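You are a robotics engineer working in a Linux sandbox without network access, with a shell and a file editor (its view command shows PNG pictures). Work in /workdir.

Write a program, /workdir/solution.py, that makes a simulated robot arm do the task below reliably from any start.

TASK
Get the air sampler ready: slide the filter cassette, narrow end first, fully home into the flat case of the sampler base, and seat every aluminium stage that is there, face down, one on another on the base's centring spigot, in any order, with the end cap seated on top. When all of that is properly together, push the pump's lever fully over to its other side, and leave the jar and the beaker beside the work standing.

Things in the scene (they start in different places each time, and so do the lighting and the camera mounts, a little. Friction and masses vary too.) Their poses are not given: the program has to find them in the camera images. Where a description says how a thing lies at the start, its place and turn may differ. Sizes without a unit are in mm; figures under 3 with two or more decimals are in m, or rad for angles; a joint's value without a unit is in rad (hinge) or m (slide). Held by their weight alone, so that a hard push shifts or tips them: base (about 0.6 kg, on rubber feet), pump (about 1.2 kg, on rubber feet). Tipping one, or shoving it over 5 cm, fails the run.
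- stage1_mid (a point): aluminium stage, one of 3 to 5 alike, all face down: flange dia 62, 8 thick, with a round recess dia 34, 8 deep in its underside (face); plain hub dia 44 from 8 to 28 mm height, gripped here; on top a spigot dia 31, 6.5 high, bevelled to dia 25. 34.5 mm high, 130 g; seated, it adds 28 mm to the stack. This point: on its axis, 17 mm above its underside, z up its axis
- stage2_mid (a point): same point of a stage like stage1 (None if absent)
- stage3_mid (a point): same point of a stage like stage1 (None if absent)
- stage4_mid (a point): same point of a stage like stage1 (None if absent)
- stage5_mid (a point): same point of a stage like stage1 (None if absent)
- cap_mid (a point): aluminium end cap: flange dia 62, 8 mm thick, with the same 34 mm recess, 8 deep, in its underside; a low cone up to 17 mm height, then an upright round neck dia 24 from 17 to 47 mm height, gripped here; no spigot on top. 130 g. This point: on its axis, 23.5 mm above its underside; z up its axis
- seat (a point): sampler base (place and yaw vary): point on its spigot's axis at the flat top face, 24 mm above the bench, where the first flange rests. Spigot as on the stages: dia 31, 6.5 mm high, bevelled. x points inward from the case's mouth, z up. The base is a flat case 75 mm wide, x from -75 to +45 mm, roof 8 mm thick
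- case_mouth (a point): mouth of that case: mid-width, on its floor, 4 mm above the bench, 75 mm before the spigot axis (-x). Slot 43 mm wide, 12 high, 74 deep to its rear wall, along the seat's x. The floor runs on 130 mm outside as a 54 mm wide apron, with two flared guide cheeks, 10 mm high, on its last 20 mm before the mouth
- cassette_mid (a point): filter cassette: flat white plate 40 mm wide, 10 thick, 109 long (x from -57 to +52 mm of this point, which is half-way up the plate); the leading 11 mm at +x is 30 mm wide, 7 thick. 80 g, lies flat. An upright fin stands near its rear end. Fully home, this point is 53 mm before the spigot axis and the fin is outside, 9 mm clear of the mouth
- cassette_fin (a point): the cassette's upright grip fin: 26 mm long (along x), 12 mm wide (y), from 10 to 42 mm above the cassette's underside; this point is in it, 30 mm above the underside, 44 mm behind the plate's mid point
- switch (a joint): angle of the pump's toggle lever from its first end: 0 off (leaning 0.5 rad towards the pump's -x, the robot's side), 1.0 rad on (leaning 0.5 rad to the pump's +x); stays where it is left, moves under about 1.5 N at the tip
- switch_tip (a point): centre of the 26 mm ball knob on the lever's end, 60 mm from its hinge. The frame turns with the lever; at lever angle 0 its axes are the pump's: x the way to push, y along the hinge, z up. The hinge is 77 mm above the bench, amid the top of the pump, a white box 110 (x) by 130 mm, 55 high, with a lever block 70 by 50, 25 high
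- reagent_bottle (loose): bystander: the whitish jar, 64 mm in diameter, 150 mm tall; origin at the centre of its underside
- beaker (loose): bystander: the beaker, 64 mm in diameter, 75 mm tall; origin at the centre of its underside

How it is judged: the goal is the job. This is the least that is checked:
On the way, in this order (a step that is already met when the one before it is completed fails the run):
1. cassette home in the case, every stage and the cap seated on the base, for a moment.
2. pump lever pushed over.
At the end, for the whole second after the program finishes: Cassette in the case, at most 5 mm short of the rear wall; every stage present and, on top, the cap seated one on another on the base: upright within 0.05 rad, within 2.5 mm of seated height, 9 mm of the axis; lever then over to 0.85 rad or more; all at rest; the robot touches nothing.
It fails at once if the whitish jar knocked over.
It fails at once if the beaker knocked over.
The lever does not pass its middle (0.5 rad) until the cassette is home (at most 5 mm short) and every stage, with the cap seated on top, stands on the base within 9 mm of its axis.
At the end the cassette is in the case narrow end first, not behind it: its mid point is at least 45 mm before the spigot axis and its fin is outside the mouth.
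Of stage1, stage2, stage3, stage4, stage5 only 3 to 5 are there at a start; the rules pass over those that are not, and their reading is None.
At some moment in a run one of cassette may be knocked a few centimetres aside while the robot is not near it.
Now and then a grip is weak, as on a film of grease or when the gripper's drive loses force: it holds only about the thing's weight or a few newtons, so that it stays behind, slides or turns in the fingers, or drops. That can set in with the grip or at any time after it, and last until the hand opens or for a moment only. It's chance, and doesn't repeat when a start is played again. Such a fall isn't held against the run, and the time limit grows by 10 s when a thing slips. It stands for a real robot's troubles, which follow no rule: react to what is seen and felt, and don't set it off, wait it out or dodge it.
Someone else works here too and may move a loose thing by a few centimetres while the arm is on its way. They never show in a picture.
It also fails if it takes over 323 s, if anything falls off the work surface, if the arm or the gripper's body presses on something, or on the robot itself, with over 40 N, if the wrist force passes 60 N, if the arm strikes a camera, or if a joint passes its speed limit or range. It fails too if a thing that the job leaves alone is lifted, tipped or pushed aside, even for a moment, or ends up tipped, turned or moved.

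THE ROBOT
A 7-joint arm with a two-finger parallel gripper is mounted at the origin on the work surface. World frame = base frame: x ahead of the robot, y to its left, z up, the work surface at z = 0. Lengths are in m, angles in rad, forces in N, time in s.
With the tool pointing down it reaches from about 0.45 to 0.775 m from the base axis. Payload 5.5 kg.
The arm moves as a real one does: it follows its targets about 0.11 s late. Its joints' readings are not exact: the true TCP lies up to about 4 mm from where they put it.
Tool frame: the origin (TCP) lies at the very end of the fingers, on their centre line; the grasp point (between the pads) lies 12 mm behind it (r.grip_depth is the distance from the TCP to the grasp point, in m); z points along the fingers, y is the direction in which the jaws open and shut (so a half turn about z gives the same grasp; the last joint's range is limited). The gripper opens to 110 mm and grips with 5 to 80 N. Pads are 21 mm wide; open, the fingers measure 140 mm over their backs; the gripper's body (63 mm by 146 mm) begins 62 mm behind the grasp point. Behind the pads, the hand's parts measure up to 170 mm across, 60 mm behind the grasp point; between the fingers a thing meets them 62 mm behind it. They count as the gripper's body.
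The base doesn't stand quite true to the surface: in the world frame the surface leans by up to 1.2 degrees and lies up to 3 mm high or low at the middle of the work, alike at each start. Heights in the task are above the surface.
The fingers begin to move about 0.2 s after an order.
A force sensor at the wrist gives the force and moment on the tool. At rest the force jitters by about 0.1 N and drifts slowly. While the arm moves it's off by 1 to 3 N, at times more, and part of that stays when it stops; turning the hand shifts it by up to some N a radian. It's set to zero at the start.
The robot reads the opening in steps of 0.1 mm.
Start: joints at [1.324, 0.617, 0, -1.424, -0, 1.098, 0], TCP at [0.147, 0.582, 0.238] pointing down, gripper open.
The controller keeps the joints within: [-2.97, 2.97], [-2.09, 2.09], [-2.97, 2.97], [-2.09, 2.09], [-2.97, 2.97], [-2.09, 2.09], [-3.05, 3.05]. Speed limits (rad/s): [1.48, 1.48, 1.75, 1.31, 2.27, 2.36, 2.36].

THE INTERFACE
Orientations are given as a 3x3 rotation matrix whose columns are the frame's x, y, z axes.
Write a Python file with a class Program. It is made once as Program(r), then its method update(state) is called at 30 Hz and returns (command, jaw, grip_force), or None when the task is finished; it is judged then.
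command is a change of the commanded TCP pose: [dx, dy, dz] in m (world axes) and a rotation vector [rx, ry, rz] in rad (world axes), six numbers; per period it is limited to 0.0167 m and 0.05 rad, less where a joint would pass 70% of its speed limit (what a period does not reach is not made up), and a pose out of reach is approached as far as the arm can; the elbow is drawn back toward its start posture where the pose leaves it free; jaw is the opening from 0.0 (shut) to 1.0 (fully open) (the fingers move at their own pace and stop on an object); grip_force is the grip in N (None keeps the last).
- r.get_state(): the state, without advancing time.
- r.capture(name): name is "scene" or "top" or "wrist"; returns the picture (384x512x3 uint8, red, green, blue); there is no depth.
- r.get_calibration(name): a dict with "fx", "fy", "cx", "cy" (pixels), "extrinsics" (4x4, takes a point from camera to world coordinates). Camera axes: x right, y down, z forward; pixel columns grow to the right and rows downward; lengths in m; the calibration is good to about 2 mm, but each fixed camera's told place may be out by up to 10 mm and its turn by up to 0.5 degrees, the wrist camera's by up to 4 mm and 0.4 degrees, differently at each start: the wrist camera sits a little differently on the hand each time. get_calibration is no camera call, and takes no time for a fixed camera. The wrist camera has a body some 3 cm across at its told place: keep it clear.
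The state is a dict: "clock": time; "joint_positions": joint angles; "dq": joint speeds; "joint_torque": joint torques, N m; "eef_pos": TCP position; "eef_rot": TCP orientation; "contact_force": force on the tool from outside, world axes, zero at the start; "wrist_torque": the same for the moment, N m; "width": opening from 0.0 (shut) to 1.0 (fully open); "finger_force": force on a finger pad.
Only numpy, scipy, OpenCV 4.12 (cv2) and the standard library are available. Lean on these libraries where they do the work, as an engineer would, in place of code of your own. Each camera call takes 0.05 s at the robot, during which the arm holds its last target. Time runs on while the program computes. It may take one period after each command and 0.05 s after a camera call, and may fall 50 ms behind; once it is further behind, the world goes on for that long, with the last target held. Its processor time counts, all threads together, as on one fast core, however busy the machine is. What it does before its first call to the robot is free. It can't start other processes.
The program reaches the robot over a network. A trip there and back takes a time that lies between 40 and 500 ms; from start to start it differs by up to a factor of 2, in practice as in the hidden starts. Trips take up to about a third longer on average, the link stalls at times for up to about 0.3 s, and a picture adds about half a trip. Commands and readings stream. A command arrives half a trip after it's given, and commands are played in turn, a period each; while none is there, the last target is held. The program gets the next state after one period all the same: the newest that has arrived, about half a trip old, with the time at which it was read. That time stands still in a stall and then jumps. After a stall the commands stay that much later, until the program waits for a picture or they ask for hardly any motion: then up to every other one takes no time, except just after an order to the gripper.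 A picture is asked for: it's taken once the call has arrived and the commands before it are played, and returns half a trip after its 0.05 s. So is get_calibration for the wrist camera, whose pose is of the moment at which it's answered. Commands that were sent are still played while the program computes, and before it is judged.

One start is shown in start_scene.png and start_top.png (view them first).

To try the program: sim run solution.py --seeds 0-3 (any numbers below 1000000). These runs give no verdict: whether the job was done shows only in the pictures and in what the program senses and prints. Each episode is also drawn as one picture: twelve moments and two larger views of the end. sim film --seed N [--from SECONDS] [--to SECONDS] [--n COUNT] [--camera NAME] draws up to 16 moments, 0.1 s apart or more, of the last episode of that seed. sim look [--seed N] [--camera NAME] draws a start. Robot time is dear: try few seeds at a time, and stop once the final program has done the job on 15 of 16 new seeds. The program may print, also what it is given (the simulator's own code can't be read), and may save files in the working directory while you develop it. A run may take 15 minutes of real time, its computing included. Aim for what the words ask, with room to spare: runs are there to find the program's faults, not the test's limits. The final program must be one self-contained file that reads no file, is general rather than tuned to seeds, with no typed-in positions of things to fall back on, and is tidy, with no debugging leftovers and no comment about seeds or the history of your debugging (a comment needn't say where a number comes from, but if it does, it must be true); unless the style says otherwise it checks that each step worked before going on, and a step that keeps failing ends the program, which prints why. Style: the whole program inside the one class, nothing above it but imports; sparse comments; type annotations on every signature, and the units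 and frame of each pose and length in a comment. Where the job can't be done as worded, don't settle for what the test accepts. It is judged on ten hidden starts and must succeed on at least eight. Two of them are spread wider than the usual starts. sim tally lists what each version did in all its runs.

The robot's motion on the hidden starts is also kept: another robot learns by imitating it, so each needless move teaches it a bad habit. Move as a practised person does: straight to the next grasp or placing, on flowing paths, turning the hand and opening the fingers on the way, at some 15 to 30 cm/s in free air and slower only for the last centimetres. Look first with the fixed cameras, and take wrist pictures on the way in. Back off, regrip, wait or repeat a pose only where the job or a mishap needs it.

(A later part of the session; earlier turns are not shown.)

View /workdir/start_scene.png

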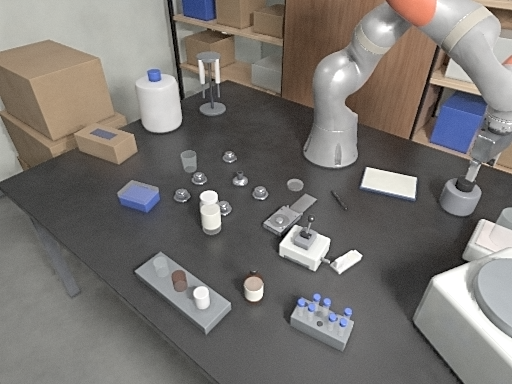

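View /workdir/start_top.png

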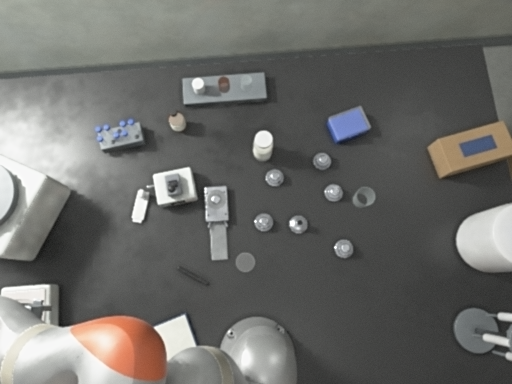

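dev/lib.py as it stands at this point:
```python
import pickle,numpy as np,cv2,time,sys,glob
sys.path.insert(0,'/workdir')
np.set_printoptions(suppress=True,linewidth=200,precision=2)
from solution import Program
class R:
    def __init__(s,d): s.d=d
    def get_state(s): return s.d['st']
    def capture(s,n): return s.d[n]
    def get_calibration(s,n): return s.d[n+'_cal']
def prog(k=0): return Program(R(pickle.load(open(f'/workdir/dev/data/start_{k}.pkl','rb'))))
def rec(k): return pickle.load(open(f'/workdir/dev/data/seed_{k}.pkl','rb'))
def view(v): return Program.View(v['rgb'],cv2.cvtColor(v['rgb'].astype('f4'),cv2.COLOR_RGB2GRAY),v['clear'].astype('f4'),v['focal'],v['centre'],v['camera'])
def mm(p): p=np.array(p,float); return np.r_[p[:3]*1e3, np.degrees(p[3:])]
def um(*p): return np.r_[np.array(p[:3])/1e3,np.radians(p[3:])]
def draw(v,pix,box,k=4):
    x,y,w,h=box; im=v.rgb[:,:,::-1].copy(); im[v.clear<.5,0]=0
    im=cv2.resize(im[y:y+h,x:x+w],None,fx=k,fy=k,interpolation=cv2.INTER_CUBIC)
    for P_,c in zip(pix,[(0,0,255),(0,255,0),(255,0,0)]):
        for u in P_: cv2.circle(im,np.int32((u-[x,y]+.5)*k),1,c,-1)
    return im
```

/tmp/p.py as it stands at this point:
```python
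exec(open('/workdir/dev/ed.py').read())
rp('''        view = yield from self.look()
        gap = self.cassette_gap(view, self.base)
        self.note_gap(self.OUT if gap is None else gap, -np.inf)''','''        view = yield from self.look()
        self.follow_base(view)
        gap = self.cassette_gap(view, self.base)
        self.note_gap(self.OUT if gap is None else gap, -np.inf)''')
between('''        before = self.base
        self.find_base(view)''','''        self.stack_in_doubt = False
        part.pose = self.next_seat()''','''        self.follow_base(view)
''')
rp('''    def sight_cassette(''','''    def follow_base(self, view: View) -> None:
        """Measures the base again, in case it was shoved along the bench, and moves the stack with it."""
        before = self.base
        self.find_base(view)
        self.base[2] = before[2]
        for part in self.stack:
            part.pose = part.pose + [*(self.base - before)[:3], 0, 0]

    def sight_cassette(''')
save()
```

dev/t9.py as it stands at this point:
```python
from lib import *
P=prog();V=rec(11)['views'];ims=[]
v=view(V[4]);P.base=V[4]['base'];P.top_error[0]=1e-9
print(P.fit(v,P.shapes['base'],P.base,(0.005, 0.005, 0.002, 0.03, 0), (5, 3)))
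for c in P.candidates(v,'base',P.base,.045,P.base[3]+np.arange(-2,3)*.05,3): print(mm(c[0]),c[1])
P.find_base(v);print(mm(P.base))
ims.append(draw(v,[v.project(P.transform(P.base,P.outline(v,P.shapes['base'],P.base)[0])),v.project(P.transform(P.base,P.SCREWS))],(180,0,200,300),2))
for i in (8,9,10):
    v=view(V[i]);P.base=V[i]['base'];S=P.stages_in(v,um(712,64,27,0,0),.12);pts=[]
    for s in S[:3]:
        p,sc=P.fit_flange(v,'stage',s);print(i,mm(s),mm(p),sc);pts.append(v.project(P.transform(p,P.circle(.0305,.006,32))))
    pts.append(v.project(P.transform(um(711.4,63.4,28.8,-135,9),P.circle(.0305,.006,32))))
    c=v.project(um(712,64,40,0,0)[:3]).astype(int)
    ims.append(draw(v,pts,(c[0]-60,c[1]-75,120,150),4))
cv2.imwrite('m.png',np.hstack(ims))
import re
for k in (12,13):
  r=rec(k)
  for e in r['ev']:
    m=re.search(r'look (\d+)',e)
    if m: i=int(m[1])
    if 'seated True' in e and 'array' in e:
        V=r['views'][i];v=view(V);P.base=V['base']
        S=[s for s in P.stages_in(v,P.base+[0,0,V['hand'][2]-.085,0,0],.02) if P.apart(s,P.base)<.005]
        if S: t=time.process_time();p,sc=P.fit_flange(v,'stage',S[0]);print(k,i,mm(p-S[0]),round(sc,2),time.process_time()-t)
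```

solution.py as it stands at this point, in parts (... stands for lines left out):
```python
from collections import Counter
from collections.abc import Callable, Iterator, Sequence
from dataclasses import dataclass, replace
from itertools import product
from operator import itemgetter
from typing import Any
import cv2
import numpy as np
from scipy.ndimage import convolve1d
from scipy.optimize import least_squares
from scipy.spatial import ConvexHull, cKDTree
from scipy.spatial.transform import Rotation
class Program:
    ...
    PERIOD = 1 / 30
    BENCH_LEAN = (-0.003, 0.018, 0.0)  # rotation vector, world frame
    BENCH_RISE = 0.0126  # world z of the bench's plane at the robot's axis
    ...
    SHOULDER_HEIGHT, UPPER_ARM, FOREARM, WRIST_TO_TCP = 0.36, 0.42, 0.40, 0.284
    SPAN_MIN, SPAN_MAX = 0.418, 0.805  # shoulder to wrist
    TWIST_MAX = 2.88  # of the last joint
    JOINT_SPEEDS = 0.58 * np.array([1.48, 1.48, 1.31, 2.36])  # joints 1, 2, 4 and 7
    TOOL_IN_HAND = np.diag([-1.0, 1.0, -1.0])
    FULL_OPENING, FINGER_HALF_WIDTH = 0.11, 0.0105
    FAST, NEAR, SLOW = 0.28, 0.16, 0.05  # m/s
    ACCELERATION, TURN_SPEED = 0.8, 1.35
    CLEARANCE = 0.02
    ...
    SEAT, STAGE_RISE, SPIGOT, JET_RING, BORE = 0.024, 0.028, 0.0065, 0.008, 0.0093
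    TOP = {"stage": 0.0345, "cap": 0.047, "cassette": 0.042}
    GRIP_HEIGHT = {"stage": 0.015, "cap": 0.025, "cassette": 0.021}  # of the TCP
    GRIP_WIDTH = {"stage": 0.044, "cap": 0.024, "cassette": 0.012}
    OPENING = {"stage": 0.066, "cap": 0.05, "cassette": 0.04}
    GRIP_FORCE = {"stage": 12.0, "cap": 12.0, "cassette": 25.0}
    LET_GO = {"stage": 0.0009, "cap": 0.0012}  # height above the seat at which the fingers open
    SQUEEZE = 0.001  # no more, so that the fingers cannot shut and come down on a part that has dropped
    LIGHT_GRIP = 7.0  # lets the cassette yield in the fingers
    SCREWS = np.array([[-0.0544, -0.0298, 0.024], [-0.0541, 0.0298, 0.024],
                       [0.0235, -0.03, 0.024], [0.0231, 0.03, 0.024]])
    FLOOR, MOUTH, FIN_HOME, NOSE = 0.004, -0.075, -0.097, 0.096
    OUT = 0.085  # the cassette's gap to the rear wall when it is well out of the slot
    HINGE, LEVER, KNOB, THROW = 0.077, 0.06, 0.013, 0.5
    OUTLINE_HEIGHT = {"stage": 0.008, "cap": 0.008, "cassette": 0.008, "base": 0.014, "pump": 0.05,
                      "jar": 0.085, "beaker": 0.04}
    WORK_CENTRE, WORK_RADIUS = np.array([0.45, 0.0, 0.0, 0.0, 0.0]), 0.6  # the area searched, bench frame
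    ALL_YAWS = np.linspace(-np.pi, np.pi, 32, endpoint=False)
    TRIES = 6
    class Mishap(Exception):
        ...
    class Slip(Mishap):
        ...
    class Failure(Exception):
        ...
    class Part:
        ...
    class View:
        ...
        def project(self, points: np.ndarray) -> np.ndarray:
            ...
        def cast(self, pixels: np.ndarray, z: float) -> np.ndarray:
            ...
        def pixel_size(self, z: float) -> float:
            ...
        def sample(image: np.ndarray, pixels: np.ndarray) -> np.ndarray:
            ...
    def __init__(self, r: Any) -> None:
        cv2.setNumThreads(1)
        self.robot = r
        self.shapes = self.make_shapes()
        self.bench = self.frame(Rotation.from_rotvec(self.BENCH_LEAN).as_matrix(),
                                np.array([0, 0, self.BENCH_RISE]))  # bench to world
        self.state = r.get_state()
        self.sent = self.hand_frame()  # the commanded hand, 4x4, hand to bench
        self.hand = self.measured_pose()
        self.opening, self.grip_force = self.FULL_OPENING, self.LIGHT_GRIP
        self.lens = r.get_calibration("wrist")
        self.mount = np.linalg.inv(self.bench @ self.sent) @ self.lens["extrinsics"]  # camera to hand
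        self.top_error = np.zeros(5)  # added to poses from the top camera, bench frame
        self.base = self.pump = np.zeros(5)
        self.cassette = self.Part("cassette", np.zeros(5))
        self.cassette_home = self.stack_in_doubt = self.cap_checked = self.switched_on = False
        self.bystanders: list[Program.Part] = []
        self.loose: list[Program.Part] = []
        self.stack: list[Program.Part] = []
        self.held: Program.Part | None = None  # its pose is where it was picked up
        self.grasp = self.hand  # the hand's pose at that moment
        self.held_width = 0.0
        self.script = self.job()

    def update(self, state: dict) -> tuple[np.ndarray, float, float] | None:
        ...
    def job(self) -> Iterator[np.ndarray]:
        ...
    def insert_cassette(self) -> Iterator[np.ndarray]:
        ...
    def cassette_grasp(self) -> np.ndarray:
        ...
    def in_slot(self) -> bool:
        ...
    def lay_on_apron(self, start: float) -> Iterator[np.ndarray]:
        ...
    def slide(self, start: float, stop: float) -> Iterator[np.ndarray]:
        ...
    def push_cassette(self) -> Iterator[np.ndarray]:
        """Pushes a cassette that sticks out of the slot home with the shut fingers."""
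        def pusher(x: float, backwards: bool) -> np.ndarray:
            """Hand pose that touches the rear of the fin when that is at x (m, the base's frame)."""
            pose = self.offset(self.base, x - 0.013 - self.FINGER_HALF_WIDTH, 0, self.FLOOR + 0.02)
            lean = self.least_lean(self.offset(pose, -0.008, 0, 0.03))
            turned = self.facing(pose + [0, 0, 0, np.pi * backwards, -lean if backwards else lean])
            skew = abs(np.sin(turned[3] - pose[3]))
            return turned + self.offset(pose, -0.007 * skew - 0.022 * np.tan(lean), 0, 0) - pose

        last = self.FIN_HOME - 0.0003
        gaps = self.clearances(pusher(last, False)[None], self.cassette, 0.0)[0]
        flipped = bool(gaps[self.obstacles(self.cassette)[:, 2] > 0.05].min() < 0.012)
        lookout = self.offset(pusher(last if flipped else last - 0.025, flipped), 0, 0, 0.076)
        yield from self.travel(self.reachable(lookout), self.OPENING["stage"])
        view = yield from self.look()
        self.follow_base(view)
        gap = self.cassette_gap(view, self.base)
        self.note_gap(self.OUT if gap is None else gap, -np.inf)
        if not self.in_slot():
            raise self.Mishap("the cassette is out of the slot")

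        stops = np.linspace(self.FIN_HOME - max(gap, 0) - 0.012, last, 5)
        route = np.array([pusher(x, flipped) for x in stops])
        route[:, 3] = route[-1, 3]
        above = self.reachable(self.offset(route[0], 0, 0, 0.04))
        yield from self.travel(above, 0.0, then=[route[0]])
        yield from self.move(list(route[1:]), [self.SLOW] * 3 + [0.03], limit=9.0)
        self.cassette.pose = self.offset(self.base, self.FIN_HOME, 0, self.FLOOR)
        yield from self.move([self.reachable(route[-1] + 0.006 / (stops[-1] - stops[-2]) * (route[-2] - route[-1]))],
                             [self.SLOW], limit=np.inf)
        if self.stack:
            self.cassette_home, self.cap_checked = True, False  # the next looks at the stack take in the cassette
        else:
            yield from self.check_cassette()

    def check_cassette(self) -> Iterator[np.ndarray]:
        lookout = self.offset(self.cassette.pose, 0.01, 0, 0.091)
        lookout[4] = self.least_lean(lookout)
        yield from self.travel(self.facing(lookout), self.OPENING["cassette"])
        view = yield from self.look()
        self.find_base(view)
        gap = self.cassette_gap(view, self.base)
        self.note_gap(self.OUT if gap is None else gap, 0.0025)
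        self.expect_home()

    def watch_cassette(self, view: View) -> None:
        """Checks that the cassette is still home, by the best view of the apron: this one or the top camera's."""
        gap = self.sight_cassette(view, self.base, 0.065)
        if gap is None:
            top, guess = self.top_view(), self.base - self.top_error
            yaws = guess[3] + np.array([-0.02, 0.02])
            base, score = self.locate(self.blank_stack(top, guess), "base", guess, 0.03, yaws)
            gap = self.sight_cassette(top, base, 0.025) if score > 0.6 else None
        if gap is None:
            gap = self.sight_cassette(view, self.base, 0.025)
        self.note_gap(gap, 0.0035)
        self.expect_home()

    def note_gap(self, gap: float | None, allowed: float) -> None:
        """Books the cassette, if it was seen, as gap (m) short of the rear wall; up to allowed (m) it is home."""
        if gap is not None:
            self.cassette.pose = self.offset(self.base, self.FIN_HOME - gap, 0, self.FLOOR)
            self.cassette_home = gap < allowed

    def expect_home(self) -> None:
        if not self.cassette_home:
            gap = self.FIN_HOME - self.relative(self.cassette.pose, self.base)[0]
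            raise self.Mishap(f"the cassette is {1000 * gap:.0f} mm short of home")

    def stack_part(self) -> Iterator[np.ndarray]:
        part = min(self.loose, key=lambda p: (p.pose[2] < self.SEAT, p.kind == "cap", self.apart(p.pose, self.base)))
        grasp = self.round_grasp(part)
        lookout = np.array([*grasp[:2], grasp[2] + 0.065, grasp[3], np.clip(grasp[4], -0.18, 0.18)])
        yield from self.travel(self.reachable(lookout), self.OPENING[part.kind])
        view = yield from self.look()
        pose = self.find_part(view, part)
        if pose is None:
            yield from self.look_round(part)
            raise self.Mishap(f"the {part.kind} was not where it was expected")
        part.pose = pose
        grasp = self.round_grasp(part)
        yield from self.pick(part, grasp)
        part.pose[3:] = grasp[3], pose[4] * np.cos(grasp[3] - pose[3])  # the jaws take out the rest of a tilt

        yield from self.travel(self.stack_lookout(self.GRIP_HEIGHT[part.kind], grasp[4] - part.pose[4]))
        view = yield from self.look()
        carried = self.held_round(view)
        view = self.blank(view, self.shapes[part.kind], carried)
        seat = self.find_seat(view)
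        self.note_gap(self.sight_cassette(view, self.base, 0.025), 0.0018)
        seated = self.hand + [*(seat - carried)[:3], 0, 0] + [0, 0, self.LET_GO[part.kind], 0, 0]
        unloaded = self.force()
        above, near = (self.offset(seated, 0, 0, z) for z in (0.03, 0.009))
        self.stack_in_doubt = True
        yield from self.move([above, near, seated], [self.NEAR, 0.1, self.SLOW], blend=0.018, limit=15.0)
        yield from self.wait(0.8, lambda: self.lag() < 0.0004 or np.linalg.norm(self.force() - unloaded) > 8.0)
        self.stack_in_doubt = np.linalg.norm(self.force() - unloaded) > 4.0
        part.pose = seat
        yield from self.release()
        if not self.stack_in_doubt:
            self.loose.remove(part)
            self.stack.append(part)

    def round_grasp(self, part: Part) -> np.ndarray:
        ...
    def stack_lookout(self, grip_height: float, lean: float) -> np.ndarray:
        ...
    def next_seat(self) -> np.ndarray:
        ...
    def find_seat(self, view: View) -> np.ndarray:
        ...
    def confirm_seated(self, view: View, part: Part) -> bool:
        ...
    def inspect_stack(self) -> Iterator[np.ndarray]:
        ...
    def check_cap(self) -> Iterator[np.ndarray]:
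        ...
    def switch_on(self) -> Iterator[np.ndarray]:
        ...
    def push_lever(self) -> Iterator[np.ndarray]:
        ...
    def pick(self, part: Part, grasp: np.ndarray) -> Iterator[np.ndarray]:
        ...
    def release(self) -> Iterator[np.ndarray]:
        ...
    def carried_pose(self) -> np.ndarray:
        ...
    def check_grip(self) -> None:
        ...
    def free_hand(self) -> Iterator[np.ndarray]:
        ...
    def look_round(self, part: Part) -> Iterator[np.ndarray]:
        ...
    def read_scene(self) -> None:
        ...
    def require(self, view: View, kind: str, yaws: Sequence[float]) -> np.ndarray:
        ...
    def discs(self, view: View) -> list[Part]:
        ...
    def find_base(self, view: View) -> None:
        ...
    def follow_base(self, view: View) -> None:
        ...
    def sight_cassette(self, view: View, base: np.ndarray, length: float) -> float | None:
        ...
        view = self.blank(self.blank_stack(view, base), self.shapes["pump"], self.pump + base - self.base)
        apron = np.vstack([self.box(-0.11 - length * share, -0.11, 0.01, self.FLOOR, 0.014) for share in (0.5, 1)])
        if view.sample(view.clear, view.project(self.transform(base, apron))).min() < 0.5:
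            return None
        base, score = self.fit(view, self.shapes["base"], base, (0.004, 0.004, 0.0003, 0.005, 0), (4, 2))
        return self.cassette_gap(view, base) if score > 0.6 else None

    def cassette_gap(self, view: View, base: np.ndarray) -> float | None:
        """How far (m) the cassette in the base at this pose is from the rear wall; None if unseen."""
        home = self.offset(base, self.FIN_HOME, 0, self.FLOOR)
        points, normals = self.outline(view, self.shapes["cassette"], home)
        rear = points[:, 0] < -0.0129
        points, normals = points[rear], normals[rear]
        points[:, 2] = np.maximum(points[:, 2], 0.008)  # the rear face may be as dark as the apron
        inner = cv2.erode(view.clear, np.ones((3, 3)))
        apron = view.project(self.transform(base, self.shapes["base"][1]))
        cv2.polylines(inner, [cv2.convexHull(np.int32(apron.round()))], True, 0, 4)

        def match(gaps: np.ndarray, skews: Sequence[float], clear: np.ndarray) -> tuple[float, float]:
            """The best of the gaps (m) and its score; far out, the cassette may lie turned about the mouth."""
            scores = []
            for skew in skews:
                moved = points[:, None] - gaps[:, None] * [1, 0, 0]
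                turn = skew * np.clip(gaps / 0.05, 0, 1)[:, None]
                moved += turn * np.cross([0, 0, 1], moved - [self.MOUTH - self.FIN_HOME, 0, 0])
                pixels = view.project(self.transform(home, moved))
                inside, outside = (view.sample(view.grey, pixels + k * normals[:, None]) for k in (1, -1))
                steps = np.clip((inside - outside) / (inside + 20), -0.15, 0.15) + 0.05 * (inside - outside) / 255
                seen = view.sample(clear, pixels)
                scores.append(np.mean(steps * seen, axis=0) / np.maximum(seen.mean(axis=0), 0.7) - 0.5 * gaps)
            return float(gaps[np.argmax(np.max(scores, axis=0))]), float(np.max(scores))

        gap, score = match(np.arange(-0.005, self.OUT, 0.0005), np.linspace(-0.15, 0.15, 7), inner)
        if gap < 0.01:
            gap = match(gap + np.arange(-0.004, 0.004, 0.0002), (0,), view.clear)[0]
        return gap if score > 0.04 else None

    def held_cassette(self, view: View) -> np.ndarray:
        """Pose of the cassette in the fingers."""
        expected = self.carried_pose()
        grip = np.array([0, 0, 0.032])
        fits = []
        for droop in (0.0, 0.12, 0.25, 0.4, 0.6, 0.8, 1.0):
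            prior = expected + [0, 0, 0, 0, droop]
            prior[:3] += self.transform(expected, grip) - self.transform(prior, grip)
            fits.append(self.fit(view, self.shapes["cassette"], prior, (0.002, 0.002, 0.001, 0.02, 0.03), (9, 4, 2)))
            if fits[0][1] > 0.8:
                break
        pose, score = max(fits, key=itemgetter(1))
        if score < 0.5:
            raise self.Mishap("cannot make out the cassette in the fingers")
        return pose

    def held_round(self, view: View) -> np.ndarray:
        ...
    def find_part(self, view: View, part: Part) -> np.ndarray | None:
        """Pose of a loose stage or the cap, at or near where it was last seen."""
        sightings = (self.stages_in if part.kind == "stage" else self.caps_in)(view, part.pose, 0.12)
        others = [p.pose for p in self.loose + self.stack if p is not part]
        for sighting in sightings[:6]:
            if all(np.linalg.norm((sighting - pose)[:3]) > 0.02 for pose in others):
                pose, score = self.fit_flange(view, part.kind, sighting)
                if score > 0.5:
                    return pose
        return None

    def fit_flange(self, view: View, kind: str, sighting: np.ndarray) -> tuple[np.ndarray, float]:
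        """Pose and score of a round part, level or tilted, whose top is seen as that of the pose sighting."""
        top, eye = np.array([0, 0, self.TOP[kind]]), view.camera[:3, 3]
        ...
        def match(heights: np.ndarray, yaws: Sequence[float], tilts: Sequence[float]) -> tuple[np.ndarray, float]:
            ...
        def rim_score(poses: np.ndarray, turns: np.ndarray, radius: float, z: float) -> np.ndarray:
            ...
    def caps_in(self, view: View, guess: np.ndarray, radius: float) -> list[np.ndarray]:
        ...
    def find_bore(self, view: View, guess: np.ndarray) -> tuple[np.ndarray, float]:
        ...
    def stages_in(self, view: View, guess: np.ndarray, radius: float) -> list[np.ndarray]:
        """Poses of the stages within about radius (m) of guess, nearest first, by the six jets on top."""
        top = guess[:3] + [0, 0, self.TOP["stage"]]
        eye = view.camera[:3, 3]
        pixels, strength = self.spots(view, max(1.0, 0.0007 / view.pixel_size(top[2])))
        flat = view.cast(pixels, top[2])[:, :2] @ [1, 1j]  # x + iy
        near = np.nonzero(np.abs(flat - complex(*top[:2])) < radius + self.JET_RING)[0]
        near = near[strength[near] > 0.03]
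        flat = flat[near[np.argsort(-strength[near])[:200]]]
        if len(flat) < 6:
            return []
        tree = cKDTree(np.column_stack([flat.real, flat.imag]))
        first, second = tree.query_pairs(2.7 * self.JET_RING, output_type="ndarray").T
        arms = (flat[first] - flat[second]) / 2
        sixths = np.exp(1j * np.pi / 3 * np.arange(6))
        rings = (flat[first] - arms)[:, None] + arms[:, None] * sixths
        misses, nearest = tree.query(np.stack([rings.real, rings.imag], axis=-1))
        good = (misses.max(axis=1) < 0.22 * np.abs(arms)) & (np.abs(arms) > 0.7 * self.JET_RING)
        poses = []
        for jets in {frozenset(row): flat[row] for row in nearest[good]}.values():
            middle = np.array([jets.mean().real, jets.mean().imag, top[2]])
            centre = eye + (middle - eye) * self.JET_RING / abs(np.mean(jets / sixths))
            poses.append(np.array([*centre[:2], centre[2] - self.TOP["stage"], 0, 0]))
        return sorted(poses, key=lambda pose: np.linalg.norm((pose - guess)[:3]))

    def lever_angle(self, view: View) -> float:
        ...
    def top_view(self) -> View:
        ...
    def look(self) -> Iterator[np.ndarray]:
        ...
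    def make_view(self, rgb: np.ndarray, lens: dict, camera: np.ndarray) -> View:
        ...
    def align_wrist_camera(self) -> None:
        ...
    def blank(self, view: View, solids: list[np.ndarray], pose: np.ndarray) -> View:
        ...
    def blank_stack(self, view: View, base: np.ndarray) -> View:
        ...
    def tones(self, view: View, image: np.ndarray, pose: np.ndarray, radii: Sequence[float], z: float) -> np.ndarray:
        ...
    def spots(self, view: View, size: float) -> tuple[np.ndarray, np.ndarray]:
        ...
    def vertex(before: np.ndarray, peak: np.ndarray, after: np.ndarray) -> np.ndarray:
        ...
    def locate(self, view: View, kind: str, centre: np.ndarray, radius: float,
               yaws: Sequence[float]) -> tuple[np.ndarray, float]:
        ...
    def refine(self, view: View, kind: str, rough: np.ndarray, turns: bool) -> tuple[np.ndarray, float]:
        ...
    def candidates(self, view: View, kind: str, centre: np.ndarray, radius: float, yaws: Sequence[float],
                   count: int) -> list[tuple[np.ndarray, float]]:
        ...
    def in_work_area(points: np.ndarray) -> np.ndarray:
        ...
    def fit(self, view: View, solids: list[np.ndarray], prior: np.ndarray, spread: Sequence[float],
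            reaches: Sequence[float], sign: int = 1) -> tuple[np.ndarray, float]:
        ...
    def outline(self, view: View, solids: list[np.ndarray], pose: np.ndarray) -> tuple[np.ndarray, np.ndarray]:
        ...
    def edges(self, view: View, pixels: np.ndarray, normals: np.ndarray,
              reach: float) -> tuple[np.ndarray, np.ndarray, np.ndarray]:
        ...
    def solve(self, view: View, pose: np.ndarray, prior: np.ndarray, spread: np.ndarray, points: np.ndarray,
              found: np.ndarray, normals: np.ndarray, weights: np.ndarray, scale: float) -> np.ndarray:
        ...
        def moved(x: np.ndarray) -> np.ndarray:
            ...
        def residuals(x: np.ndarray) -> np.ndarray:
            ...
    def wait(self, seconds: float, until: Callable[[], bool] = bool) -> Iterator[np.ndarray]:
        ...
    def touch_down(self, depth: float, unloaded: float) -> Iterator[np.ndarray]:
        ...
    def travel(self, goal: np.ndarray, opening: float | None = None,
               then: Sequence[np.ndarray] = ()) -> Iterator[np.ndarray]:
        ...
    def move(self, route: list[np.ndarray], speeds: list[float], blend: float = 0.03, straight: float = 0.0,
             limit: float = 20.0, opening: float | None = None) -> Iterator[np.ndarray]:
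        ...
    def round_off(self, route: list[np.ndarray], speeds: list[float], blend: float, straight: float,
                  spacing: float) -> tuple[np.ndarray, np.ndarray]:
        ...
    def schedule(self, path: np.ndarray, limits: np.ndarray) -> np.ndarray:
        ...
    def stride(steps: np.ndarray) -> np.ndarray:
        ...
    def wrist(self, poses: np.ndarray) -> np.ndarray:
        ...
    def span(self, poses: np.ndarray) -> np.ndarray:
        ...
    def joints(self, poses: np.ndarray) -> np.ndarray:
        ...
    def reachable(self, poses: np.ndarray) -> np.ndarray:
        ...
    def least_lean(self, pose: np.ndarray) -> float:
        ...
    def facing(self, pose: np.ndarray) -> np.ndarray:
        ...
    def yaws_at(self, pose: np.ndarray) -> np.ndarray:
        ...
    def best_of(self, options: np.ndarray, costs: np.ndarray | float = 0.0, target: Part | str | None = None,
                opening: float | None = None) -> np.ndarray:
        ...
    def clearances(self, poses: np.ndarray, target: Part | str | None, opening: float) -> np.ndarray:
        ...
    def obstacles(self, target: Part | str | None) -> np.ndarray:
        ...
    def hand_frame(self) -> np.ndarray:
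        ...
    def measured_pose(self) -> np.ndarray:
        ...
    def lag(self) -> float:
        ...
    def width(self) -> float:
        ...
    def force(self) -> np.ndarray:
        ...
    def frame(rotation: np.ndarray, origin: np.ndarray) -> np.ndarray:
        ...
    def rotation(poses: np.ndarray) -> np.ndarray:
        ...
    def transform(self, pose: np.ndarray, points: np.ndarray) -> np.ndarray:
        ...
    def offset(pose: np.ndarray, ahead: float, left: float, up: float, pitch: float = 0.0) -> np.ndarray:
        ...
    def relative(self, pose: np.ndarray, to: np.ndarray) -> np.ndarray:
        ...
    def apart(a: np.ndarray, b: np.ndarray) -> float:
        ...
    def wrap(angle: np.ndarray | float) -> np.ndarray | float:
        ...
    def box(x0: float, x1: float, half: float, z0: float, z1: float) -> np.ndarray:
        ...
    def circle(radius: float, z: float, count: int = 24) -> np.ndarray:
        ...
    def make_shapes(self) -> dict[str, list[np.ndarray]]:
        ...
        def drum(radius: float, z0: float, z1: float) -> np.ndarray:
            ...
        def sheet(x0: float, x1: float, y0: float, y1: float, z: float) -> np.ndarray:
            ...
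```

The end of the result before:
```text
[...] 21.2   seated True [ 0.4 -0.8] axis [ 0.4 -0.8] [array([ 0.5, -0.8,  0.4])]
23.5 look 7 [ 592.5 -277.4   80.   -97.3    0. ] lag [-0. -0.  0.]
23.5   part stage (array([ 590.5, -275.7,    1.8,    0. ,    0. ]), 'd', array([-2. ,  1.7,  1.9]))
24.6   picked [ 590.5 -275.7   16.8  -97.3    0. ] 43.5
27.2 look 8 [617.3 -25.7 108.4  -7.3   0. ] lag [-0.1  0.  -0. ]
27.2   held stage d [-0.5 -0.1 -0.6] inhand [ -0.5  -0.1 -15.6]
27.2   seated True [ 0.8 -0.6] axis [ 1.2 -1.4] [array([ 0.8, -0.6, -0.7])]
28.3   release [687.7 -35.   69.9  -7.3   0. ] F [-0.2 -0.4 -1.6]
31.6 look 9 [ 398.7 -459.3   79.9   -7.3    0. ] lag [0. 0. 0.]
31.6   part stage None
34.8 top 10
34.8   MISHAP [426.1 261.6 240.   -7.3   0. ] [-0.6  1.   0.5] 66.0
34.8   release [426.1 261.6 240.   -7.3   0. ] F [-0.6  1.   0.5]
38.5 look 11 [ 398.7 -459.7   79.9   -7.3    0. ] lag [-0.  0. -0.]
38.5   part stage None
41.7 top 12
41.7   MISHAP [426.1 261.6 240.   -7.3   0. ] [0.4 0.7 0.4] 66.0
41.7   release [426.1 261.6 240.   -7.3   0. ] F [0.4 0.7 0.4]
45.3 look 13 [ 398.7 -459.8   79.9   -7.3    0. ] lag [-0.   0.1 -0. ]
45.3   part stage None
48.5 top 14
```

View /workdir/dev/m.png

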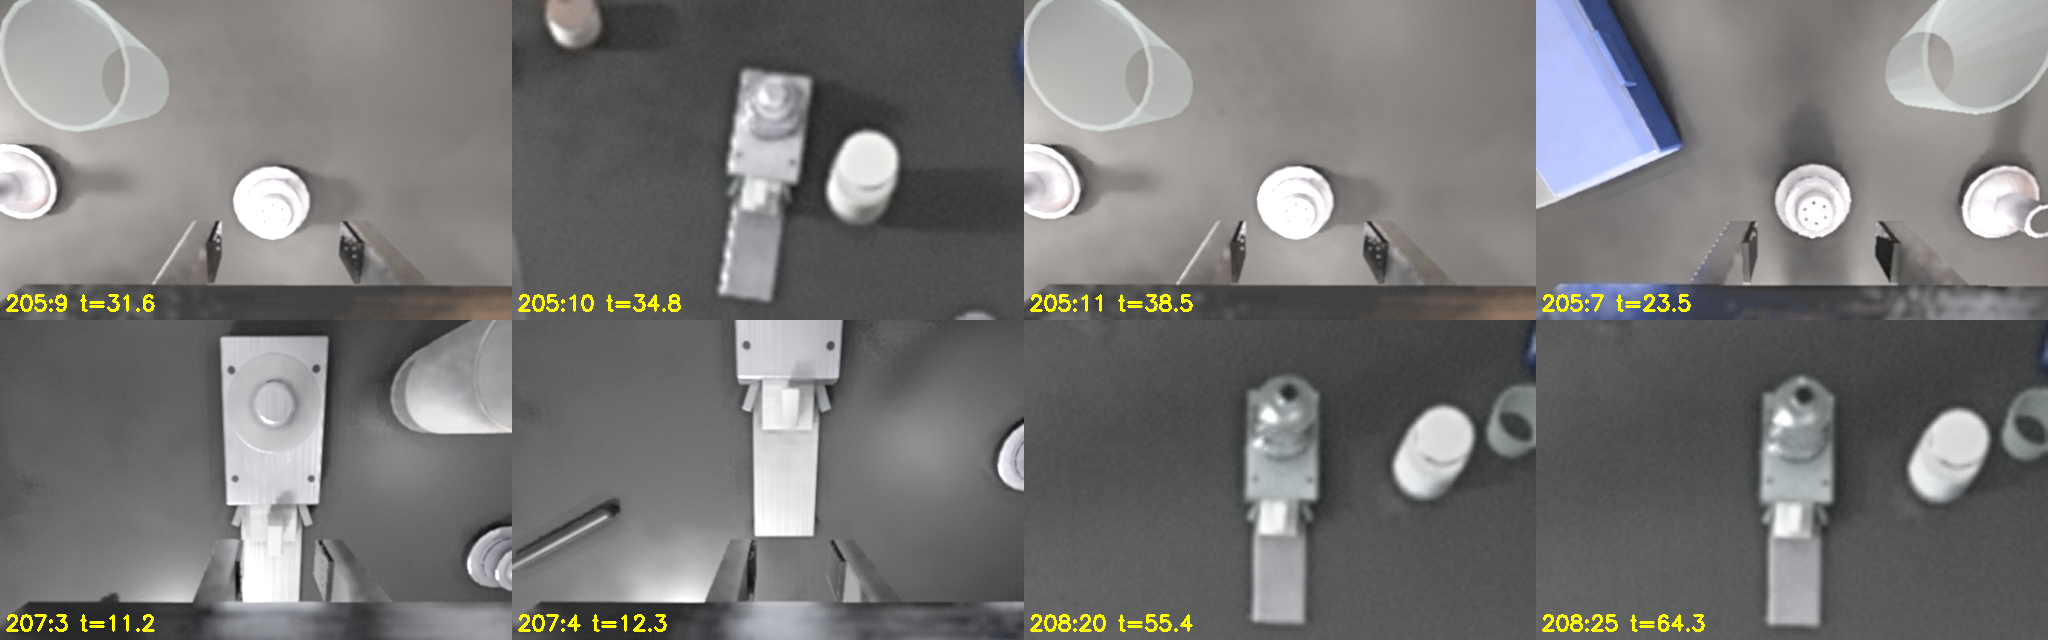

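```bash
cd /workdir/dev; cat > mk.py <<'P'
from lib import *
import re,os
P=prog();D=[]
for f in sorted(glob.glob('data/seed_*.pkl')):
    k=int(f[10:-4])
    if k in (0,4): continue
    r=rec(k);V=r['views'];ev=r['ev'];n=0;seen=set()
    for j,e in enumerate(ev):
        m=re.search(r'(look|top) (\d+)',e)
        if m: i=int(m[2]);top=m[1]=='top'
        if 'release' in e and 'held' in ' '.join(ev[j-5:j]) and 'heldcas' not in ' '.join(ev[j-5:j]): n+=1
        h=re.search(r'held (stage|cap)',e)
        if (h or '  gap' in e or (m and (k,i)==(207,4))) and i not in seen:
            seen.add(i);v=view(V[i]);P.base=V[i]['base'];P.pump=V[i]['pump']
            P.stack=[P.Part('stage',P.base+[0,0,.024+.028*q,0,0]) for q in range(n)]
            if h: v=P.blank(v,P.shapes[h[1]],V[i]['hand']-[0,0,P.GRIP_HEIGHT[h[1]],0,0])
            def grab(v,b): D.append((k,i,'T' if top else 'H' if h else 'W',v.rgb,v.clear.astype('u1'),v.focal,v.centre,v.camera,b,Program.cassette_gap(P,v,b)))
            P.cassette_gap=grab
            if n==0 and not h and not top: P.top_error[0]=1e-9;P.find_base(v);grab(v,P.base)
            else: P.sight_cassette(v,P.base,.025)
pickle.dump(D,open('data/gaps.pkl','wb'));print(len(D))
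P
python3 mk.py; cat > g2.py <<'P'
from lib import *
from itertools import product
P=prog();D=pickle.load(open('data/gaps.pkl','rb'))
def new(self,view,base):
    home=self.offset(base,self.FIN_HOME,0,self.FLOOR)
    L=np.array([[(-13,7,9),(-13,19,9)],[(-13,-7,9),(-13,-19,9)],[(-13,-5,42),(-13,5,42)],[(13,-5,42),(13,5,42)],
      [(-12,6,42),(12,6,42)],[(-12,-6,42),(12,-6,42)],[(-13,6,14),(-13,6,40)],[(-13,-6,14),(-13,-6,40)],[(-12,20,9),(8,20,9)],[(-12,-20,9),(8,-20,9)]])/1000
    pts=np.linspace(L[:,0],L[:,1],6,axis=1) # line,6,3
    ends=view.project(self.transform(home,L));al=ends[:,1]-ends[:,0];ln=np.linalg.norm(al,axis=1)
    nor=al[:,::-1]*[1,-1]/ln[:,None]
    w=np.array(W)*np.minimum(ln*view.pixel_size(.02)/.008,1)
    inner=cv2.erode(view.clear,np.ones((3,3)))
    apron=view.project(self.transform(base,self.shapes['base'][1]))
    cv2.polylines(inner,[cv2.convexHull(np.int32(apron.round()))],True,0,4)
    gaps=np.arange(-.005,.085,.0005);S=[]
    for skew in np.linspace(-.15,.15,13):
        mv=pts[:,:,None]-gaps[:,None]*[1,0,0]
        mv+=skew*np.clip(gaps/.05,0,1)[:,None]*np.cross([0,0,1],mv-[.022,0,0])
        px=view.project(self.transform(home,mv))
        a,b=(view.sample(view.grey,px+k*nor[:,None,None]) for k in (1,-1))
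        st=np.tanh(G*(a-b)/(a+b+40))*view.sample(inner,px)
        S.append(w@np.abs(st.mean(1))/np.sum(W))
    s=np.max(S,0)-PEN*gaps;g=gaps[s.argmax()];far=np.abs(gaps-g)>.007
    return g,s.max(),s[far].max(),gaps[far][s[far].argmax()]
W=eval(sys.argv[1]);G=float(sys.argv[2]);PEN=float(sys.argv[3]);R_=[]
for k,i,t,rgb,cl,f,c,cam,b,old in D:
    v=view(dict(rgb=rgb,clear=cl,focal=f,centre=c,camera=cam));g,s,s2,g2=new(P,v,b)
    bad=old is None or abs(g-old)>.005;R_.append((t=='T',s,s-s2,g-(old or 0),bad))
    if bad or s-s2<.05: print(k,i,t,'old',old and round(old*1e3,1),f'new {g*1e3:.1f} s {s:.2f} 2nd {s2:.2f} @{g2*1e3:.0f}','<<<' if bad else '')
R_=np.array(R_)
for T in (0,1):
    q=R_[(R_[:,0]==T)&(R_[:,4]==0)];print('T' if T else 'W',len(q),'score',np.percentile(q[:,1],[0,5,50]),'margin',np.percentile(q[:,2],[0,5,50]),'diff',np.percentile(q[:,3]*1e3,[0,5,50,95,100]))
P
python3 g2.py "[1,1,1,1,.5,.5,.5,.5,.5,.5]" 25 1
```

```text
289
104 5 H old None new -1.0 s 0.47 2nd 0.18 @6 <<<
104 9 H old 21.0 new 13.0 s 0.28 2nd 0.26 @22 <<<
12 20 T old -2.5 new 3.0 s 0.67 2nd 0.55 @22 <<<
12 22 T old -2.9 new 3.0 s 0.68 2nd 0.55 @22 <<<
12 24 T old -3.1 new 2.5 s 0.68 2nd 0.55 @23 <<<
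15 15 T old None new 5.0 s 0.63 2nd 0.46 @-3 <<<
207 3 W old None new 1.5 s 0.46 2nd 0.16 @12 <<<
208 15 T old 45.0 new 51.5 s 0.57 2nd 0.48 @44 <<<
8 18 T old -2.2 new 4.5 s 0.67 2nd 0.52 @-4 <<<
9 18 T old -4.5 new 3.0 s 0.71 2nd 0.60 @-5 <<<
W 237 score [0.31 0.46 0.76] margin [0.11 0.2  0.46] diff [-1.5 -0.3  0.2  0.8  1.7]
T 42 score [0.57 0.61 0.7 ] margin [0.11 0.13 0.18] diff [-1.   -0.98  1.85  4.58  5.  ]
```

```bash
cd /workdir/dev; cat >> g2.py <<'P'
out=[]
for k,i,t,rgb,cl,f,c,cam,b,old in D:
    v=view(dict(rgb=rgb,clear=cl,focal=f,centre=c,camera=cam));g,s,s2,g2=new(P,v,b);out.append((k,i,t,g*1e3,s,s2,g2*1e3))
print('top',[f"{o[0]}:{o[3]:.1f}" for o in out if o[2]=='T'])
print('low',[f"{o[0]}:{o[1]}{o[2]} {o[3]:.0f} {o[4]:.2f}" for o in sorted(out,key=lambda o:o[4])[:16]])
print('high2',[f"{o[0]}:{o[1]}{o[2]} {o[3]:.0f} {o[4]:.2f} {o[5]:.2f}@{o[6]:.0f}" for o in sorted(out,key=lambda o:-o[5]) if o[2]!='T'][:10])
for t in 'HW': print(t,np.percentile([o[3] for o in out if o[2]==t and o[3]<2.9],[0,5,50,95,100]),[f"{o[0]}:{o[1]} {o[3]:.1f}" for o in out if o[2]==t and 1.6<o[3]<8])
P
python3 g2.py "[1,1,1,1,.5,.5,.5,.5,.5,.5]" 25 .5 | tail -7; python3 - <<'P'
import sys;sys.path.insert(0,'/workdir/dev')
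from lib import *
P=prog();V=rec(205)['views'];ims=[]
for i in (9,11,7):
    v=view(V[i]);g=np.r_[V[i]['hand'][:2],0,0,0]
    px,st=P.spots(v,max(1.,.0007/v.pixel_size(.0345)));c=v.cast(px,.0345);n=np.linalg.norm(c[:,:2]-g[:2],axis=1)<.014
    print(st[n].round(3)*100);p,s=P.locate(v,'stage',g,.11,[0.]);print(mm(p),s)
    cc=v.project(g[:3]+[0,0,.02]).astype(int);ims.append(draw(v,[px[n]],(cc[0]-50,cc[1]-50,100,100),6))
cv2.imwrite('m.png',np.hstack(ims))
P
```

View /workdir/dev/m.png

```text
W 237 score [0.31 0.46 0.76] margin [0.11 0.19 0.46] diff [-1.5 -0.2  0.2  0.8  1.7]
T 41 score [0.57 0.61 0.71] margin [0.11 0.13 0.18] diff [-1.  -1.   1.9  4.6  5. ]
top ['11:6.5', '11:1.5', '11:1.0', '12:3.0', '12:3.0', '12:2.5', '13:2.5', '13:3.0', '14:19.5', '14:18.5', '14:18.5', '14:18.5', '14:18.5', '14:19.0', '15:5.0', '17:5.5', '17:6.0', '19:-0.5', '20:-0.0', '20:0.5', '208:51.5', '208:5.0', '208:4.0', '208:5.0', '21:3.0', '21:3.0', '23:2.0', '23:2.5', '26:-0.0', '26:1.5', '27:2.5', '28:3.5', '29:1.5', '29:1.5', '3:1.5', '3:1.5', '3:2.0', '33:1.0', '33:0.5', '41:0.5', '41:0.5', '5:1.5', '5:1.0', '6:4.5', '6:4.0', '8:4.5', '8:4.5', '9:3.0', '9:-1.0']
low ['104:9H 13 0.29', '27:15W 1 0.31', '28:18W 2 0.31', '41:5H -1 0.36', '7:19W 1 0.39', '24:17W 1 0.41', '24:18W 1 0.42', '7:20W 2 0.44', '28:15W 1 0.44', '19:5H -1 0.45', '15:11H -1 0.45', '12:9H -1 0.46', '207:3W 1 0.46', '208:21W 2 0.46', '104:14W 3 0.46', '12:11H -1 0.46']
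high2 ['7:16H 50 0.78 0.62@35', '7:14H 50 0.79 0.58@37', '7:5H 49 0.66 0.53@24', '7:7H 49 0.76 0.53@24', '28:13H 54 0.74 0.53@30', '3:13H 43 0.80 0.52@17', '7:12H 49 0.77 0.51@23', '3:15H 43 0.82 0.50@33', '7:9H 49 0.78 0.50@24', '7:17W 50 0.67 0.49@25']
H [-2.  -1.  -0.5  0.5  2.5] ['104:13 2.0', '11:12 5.0', '11:14 5.5', '11:20 5.5', '17:9 2.0', '17:11 2.5', '17:13 3.0', '17:15 3.0', '29:15 3.5']
W [-1.  -1.   0.5  2.   2.5] ['104:14 3.0', '17:16 2.0', '208:21 2.0', '23:13 2.0', '28:18 2.5', '7:18 2.0', '7:20 2.0']
[2.7 1.3 4.  5.8 4.  4.3 1.4 4.3 2.1]
[ 394.91 -456.77    0.04    0.      0.  ] 0.8141296658467829
[3.  2.  4.4 5.1 3.4 4.  4.1 1.9]
[ 395.08 -456.92    0.03    0.      0.  ] 0.8116169433445305
[ 1.8 23.6 19.1 15.2 15.3 17.7 19.1]
[ 590.27 -274.55   -0.54    0.      0.  ] 0.8914525013780432
```

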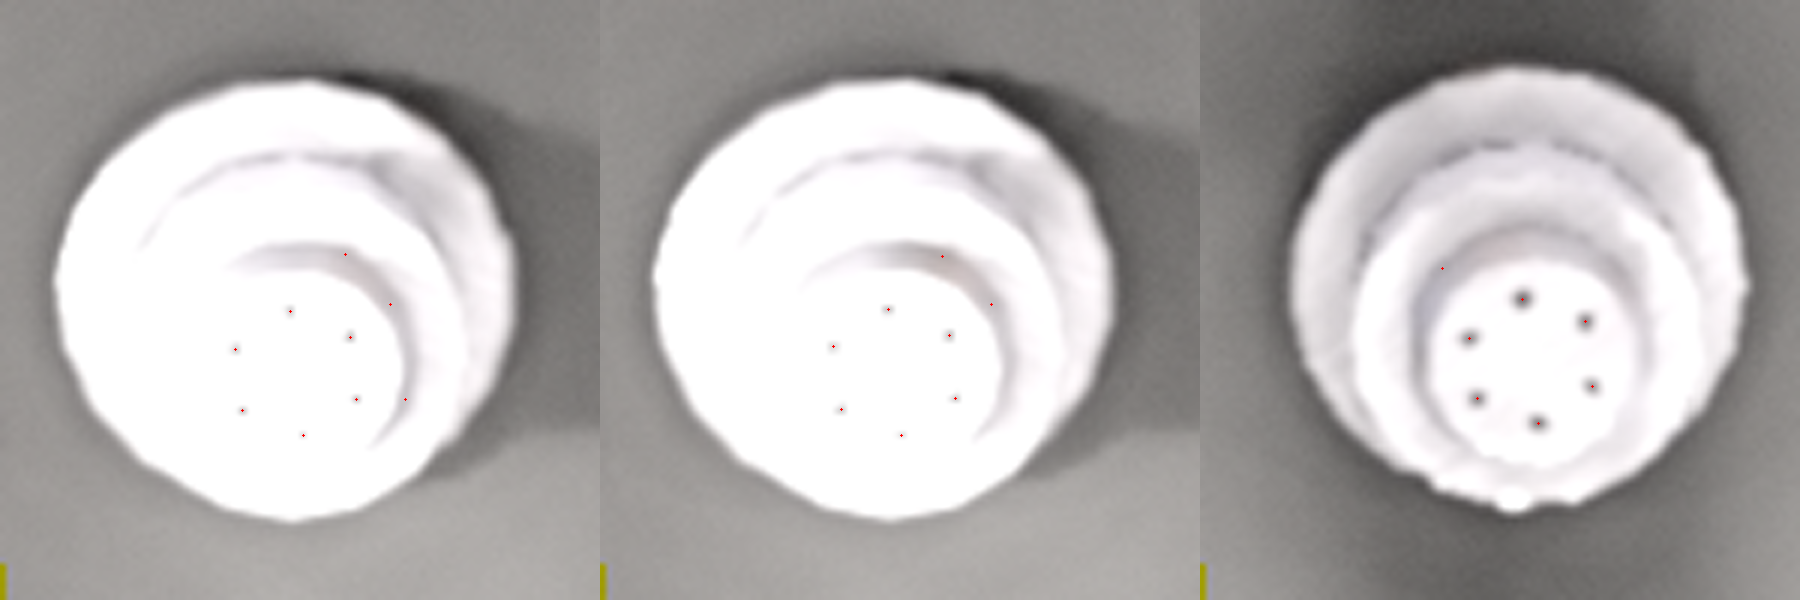

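```bash
cd /workdir && cat > /tmp/p.py <<'P'
exec(open('/workdir/dev/ed.py').read())
between('''    def cassette_gap(''','''    def held_cassette''','''    def cassette_gap(self, view: View, base: np.ndarray) -> float | None:
        """How far (m) the cassette in the base at this pose is from the rear wall; None if unseen.

        Each edge round the fin may be light on dark or dark on light, as shade and glare have it.
        """
        home = self.offset(base, self.FIN_HOME, 0, self.FLOOR)
        lines = np.vstack([self.FIN_EDGES, self.FIN_EDGES * [1, -1, 1]])
        along = np.diff(view.project(self.transform(home, lines)), axis=1)[:, 0]
        lengths = np.linalg.norm(along, axis=1)
        normals = (along[:, ::-1] * [1, -1] / lengths[:, None])[:, None, None]
        weights = np.where(lines[:, 0, 1] != lines[:, 1, 1], 1.0, 0.5)  # those that run across tell most
        weights *= np.minimum(lengths * view.pixel_size(0.02) / 0.008, 1) / weights.sum()
        clear = cv2.erode(view.clear, np.ones((3, 3)))
        apron = view.project(self.transform(base, self.shapes["base"][1]))
        cv2.polylines(clear, [cv2.convexHull(np.int32(apron.round()))], True, 0, 4)

        gaps = np.arange(-0.005, self.OUT, 0.0005)
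        points = np.linspace(lines[:, 0], lines[:, 1], 6, axis=1)[:, :, None] - gaps[:, None] * [1, 0, 0]
        # Far out, the cassette may lie turned about the mouth.
        swing = np.clip(gaps / 0.05, 0, 1)[:, None] * np.cross([0, 0, 1], points - [self.MOUTH - self.FIN_HOME, 0, 0])
        scores = np.zeros(len(gaps))
        for skew in np.linspace(-0.15, 0.15, 13):
            pixels = view.project(self.transform(home, points + skew * swing))
            left, right = (view.sample(view.grey, pixels + k * normals) for k in (1, -1))
            steps = np.tanh(25 * (left - right) / (left + right + 40)) * view.sample(clear, pixels)
            scores = np.maximum(scores, weights @ np.abs(steps.mean(axis=1)) - 0.5 * gaps)
        return float(gaps[np.argmax(scores)]) if scores.max() > 0.38 else None

''')
rp("lines = np.vstack([self.FIN_EDGES, self.FIN_EDGES * [1, -1, 1]])","lines = np.vstack([self.FIN_ENDS, self.SIDE_EDGES, self.SIDE_EDGES * [1, -1, 1]])")
rp('''    OUT = 0.085''','''    FIN_ENDS = np.array([[(x, -0.005, 0.042), (x, 0.005, 0.042)] for x in (-0.013, 0.013)])
    SIDE_EDGES = np.array([[(-0.013, 0.007, 0.009), (-0.013, 0.019, 0.009)],  # on the cassette's left, by the fin
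                           [(-0.012, 0.02, 0.009), (0.008, 0.02, 0.009)],
                           [(-0.012, 0.006, 0.042), (0.012, 0.006, 0.042)],
                           [(-0.013, 0.006, 0.014), (-0.013, 0.006, 0.04)]])
    OUT = 0.085''')
between('''        gap = self.cassette_gap(view, self.base)
        self.note_gap(self.OUT if gap is None else gap, -np.inf)''','''        stops = np.linspace(self.FIN_HOME - max''','''        gap = self.cassette_gap(view, self.base)
        self.note_gap(self.OUT if gap is None else gap, 0.0022)
        if self.cassette_home:
            self.false_alarm = alarm
            return
        if not self.in_slot():
            raise self.Mishap("the cassette is out of the slot")

''')
rp("self.FIN_HOME - max(gap, 0) - 0.012","self.FIN_HOME - gap - 0.012")
rp('''        last = self.FIN_HOME - 0.0003
''','''        alarm, last = self.booked_gap(), self.FIN_HOME - 0.0003
''')
rp('''        self.note_gap(self.OUT if gap is None else gap, 0.0025)
''','''        if gap is None:
            raise self.Mishap("cannot make out the cassette")
        self.note_gap(gap, 0.0025)
''')
between('''        gap = self.sight_cassette(view, self.base, 0.065)''','''    def note_gap''','''        gap, allowed = self.sight_cassette(view, self.base, 0.065), 0.0035
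        if gap is None:
            top, guess = self.top_view(), self.base - self.top_error
            yaws = guess[3] + np.array([-0.02, 0.02])
            base, score = self.locate(self.blank_stack(top, guess), "base", guess, 0.03, yaws)
            gap, allowed = self.sight_cassette(top, base, 0.025) if score > 0.6 else None, 0.007
        if gap is None:
            gap, allowed = self.sight_cassette(view, self.base, 0.025), 0.0035
        if gap is not None and abs(gap - self.false_alarm) > 0.002:
            self.note_gap(gap, allowed)
        self.expect_home()

''')
between('''    def expect_home''','''    def stack_part''','''    def booked_gap(self) -> float:
        """How far (m) the cassette is taken to be from the rear wall."""
        return self.FIN_HOME - self.relative(self.cassette.pose, self.base)[0]

    def expect_home(self) -> None:
        if not self.cassette_home:
            raise self.Mishap(f"the cassette looks {1000 * self.booked_gap():.0f} mm short of home")

''')
rp('''        self.bystanders: list''','''        self.false_alarm = np.inf  # a reading of the cassette's gap (m) that a close look has refuted
        self.bystanders: list''')
rp("near = near[strength[near] > 0.03]","near = near[strength[near] > 0.018]")
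rp('''                if score > 0.5:
                    return pose
        return None
''','''                if score > 0.5:
                    return pose
        if part.pose[2] > self.SEAT / 3:
            return None
        pose, score = self.locate(view, part.kind, part.pose, 0.02, [0.0])  # glare may hide the holes on top
        return pose if score > 0.72 else None
''')
save()
P
python3 /tmp/p.py; awk 'length>120{print FILENAME": "FNR": "length}' solution.py; python3 -m pyflakes solution.py; cd dev; cat > g3.py <<'P'
from lib import *
P=prog();D=pickle.load(open('data/gaps.pkl','rb'));t0=time.process_time()
for k,i,t,rgb,cl,f,c,cam,b,old in D:
    g=P.cassette_gap(view(dict(rgb=rgb,clear=cl,focal=f,centre=c,camera=cam)),b)
    if g is None or old is None or (g>{'T':.007,'H':.0018,'W':.0035}[t])!=(old>{'T':.0035,'H':.0018,'W':.0035}[t]) or abs(g-old)>.007: print(k,i,t,old,g)
print((time.process_time()-t0)/len(D))
import re
for k in (205,8,25,28,203,18,19,20,21,22):
  try: r=rec(k)
  except: continue
  for e in r['ev']:
    m=re.search(r'look (\d+)',e)
    if m: V=r['views'][int(m[1])]
    m=re.search(r'part (\w+) (None|\(array\(\[(.*?)\])',e)
    if m:
        P.base=V['base'];P.loose=[];part=P.Part(m[1],np.r_[V['hand'][:2],0,0,0]);v=view(V);p=P.find_part(v,part)
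        q,s=P.locate(v,m[1],part.pose,.02,[0.])
        old=None if m[2]=='None' else np.array([float(x) for x in m[3].split(',')])[:3]
        if old is None or p is None or np.abs(mm(p)[:3]-old).max()>1 or s<.75 or np.abs(mm(q-p)[:3]).max()>2.5: print(k,m[1],old,None if p is None else mm(p),mm(q),round(s,2))
P
python3 g3.py
```

```text
104 5 H None -0.0010000000000000035
104 9 H 0.020999999999999977 None
11 24 T 0.004799999999999996 0.006499999999999989
15 15 T None 0.004999999999999991
207 3 W None 0.0014999999999999944
208 20 T 0.003699999999999996 0.004999999999999991
27 15 W 0.0003999999999999976 None
28 18 W 0.0016999999999999967 None
41 5 H -0.0010000000000000018 None
8 20 T -0.0032 0.004499999999999991
9 18 T -0.004500000000000002 0.002999999999999993
0.01882040314186851
205 stage None [ 395.53 -457.03    0.56    0.      0.  ] [ 394.91 -456.77    0.04    0.      0.  ] 0.81
205 stage None [ 396.39 -457.23    2.46    0.      0.  ] [ 395.08 -456.92    0.03    0.      0.  ] 0.81
205 stage None [ 395.09 -456.91    0.08    0.      0.  ] [ 395.09 -456.91    0.08    0.      0.  ] 0.8
205 stage None [ 396.37 -457.2     2.5     0.      0.  ] [ 395.07 -456.91    0.04    0.      0.  ] 0.81
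205 stage None [ 395.22 -456.87    0.29    0.      0.  ] [ 395.22 -456.87    0.29    0.      0.  ] 0.79
205 stage None [ 396.33 -457.19    2.36    0.      0.  ] [ 395.06 -456.88    0.02    0.      0.  ] 0.81
8 stage [ 616.1 -149.8    0.8] [ 616.08 -149.77    0.78    0.      0.  ] [ 615.87 -150.97   -2.3     0.      0.  ] 0.89
8 stage [ 547.1 -175.2   22.3] [ 551.63 -142.25    0.29    0.      0.  ] [ 514.78 -218.97    0.      0.      0.  ] 0.0
8 stage [ 551.4 -141.7    1.2] [ 551.45 -141.67    1.16    0.      0.  ] [ 547.08 -175.23    0.      0.      0.  ] 0.0
25 stage [543.7 -56.1   0.5] [543.69 -56.11   0.48   0.     0.  ] [542.83 -56.82  -2.73   0.     0.  ] 0.93
25 stage [ 500.6 -189.1    0.9] [ 500.64 -189.09    0.92    0.      0.  ] [ 499.76 -189.8    -1.94    0.      0.  ] 0.91
25 stage [538.  -56.4   0.6] [537.95 -56.39   0.62   0.     0.  ] [ 503.07 -130.78   -0.      0.      0.  ] 0.09
28 stage [ 544.9 -236.7    1.6] [ 544.94 -236.67    1.58    0.      0.  ] [ 545.06 -237.39   -0.94    0.      0.  ] 0.93
18 stage [ 488.6 -208.     0.9] [ 488.65 -208.02    0.94    0.      0.  ] [ 487.02 -207.99   -2.96    0.      0.  ] 0.83
18 stage [ 417.2 -275.     0.8] [ 417.25 -275.04    0.75    0.      0.  ] [ 417.23 -276.2    -1.78    0.      0.  ] 0.91
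19 stage [ 491.  -155.3    0.8] [ 491.01 -155.29    0.82    0.      0.  ] [ 489.83 -154.93   -2.17    0.      0.  ] 0.86
19 stage [ 584.  -359.9    2.4] [ 584.02 -359.9     2.4     0.      0.  ] [ 583.59 -360.66   -0.12    0.      0.  ] 0.92
20 stage [ 565.5 -123.9    0.8] [ 565.49 -123.94    0.83    0.      0.  ] [ 564.49 -125.04   -2.93    0.      0.  ] 0.89
21 stage [ 613.4 -206.9    0.9] [ 613.36 -206.86    0.91    0.      0.  ] [ 612.57 -208.01   -2.67    0.      0.  ] 0.87
21 stage [ 322.3 -269.5    0.8] [ 322.34 -269.54    0.8     0.      0.  ] [ 322.88 -270.6    -2.33    0.      0.  ] 0.9
21 stage [ 614.  -353.6    1.4] [ 614.04 -353.57    1.35    0.      0.  ] [ 614.15 -354.74   -1.56    0.      0.  ] 0.93
22 stage [ 600.5 -272.5    1.5] [ 600.53 -272.48    1.49    0.      0.  ] [ 599.62 -271.12   -1.22    0.      0.  ] 0.92
22 stage [ 474.7 -217.1    0.4] [ 474.7  -217.11    0.39    0.      0.  ] [ 473.79 -218.11   -2.92    0.      0.  ] 0.85
```

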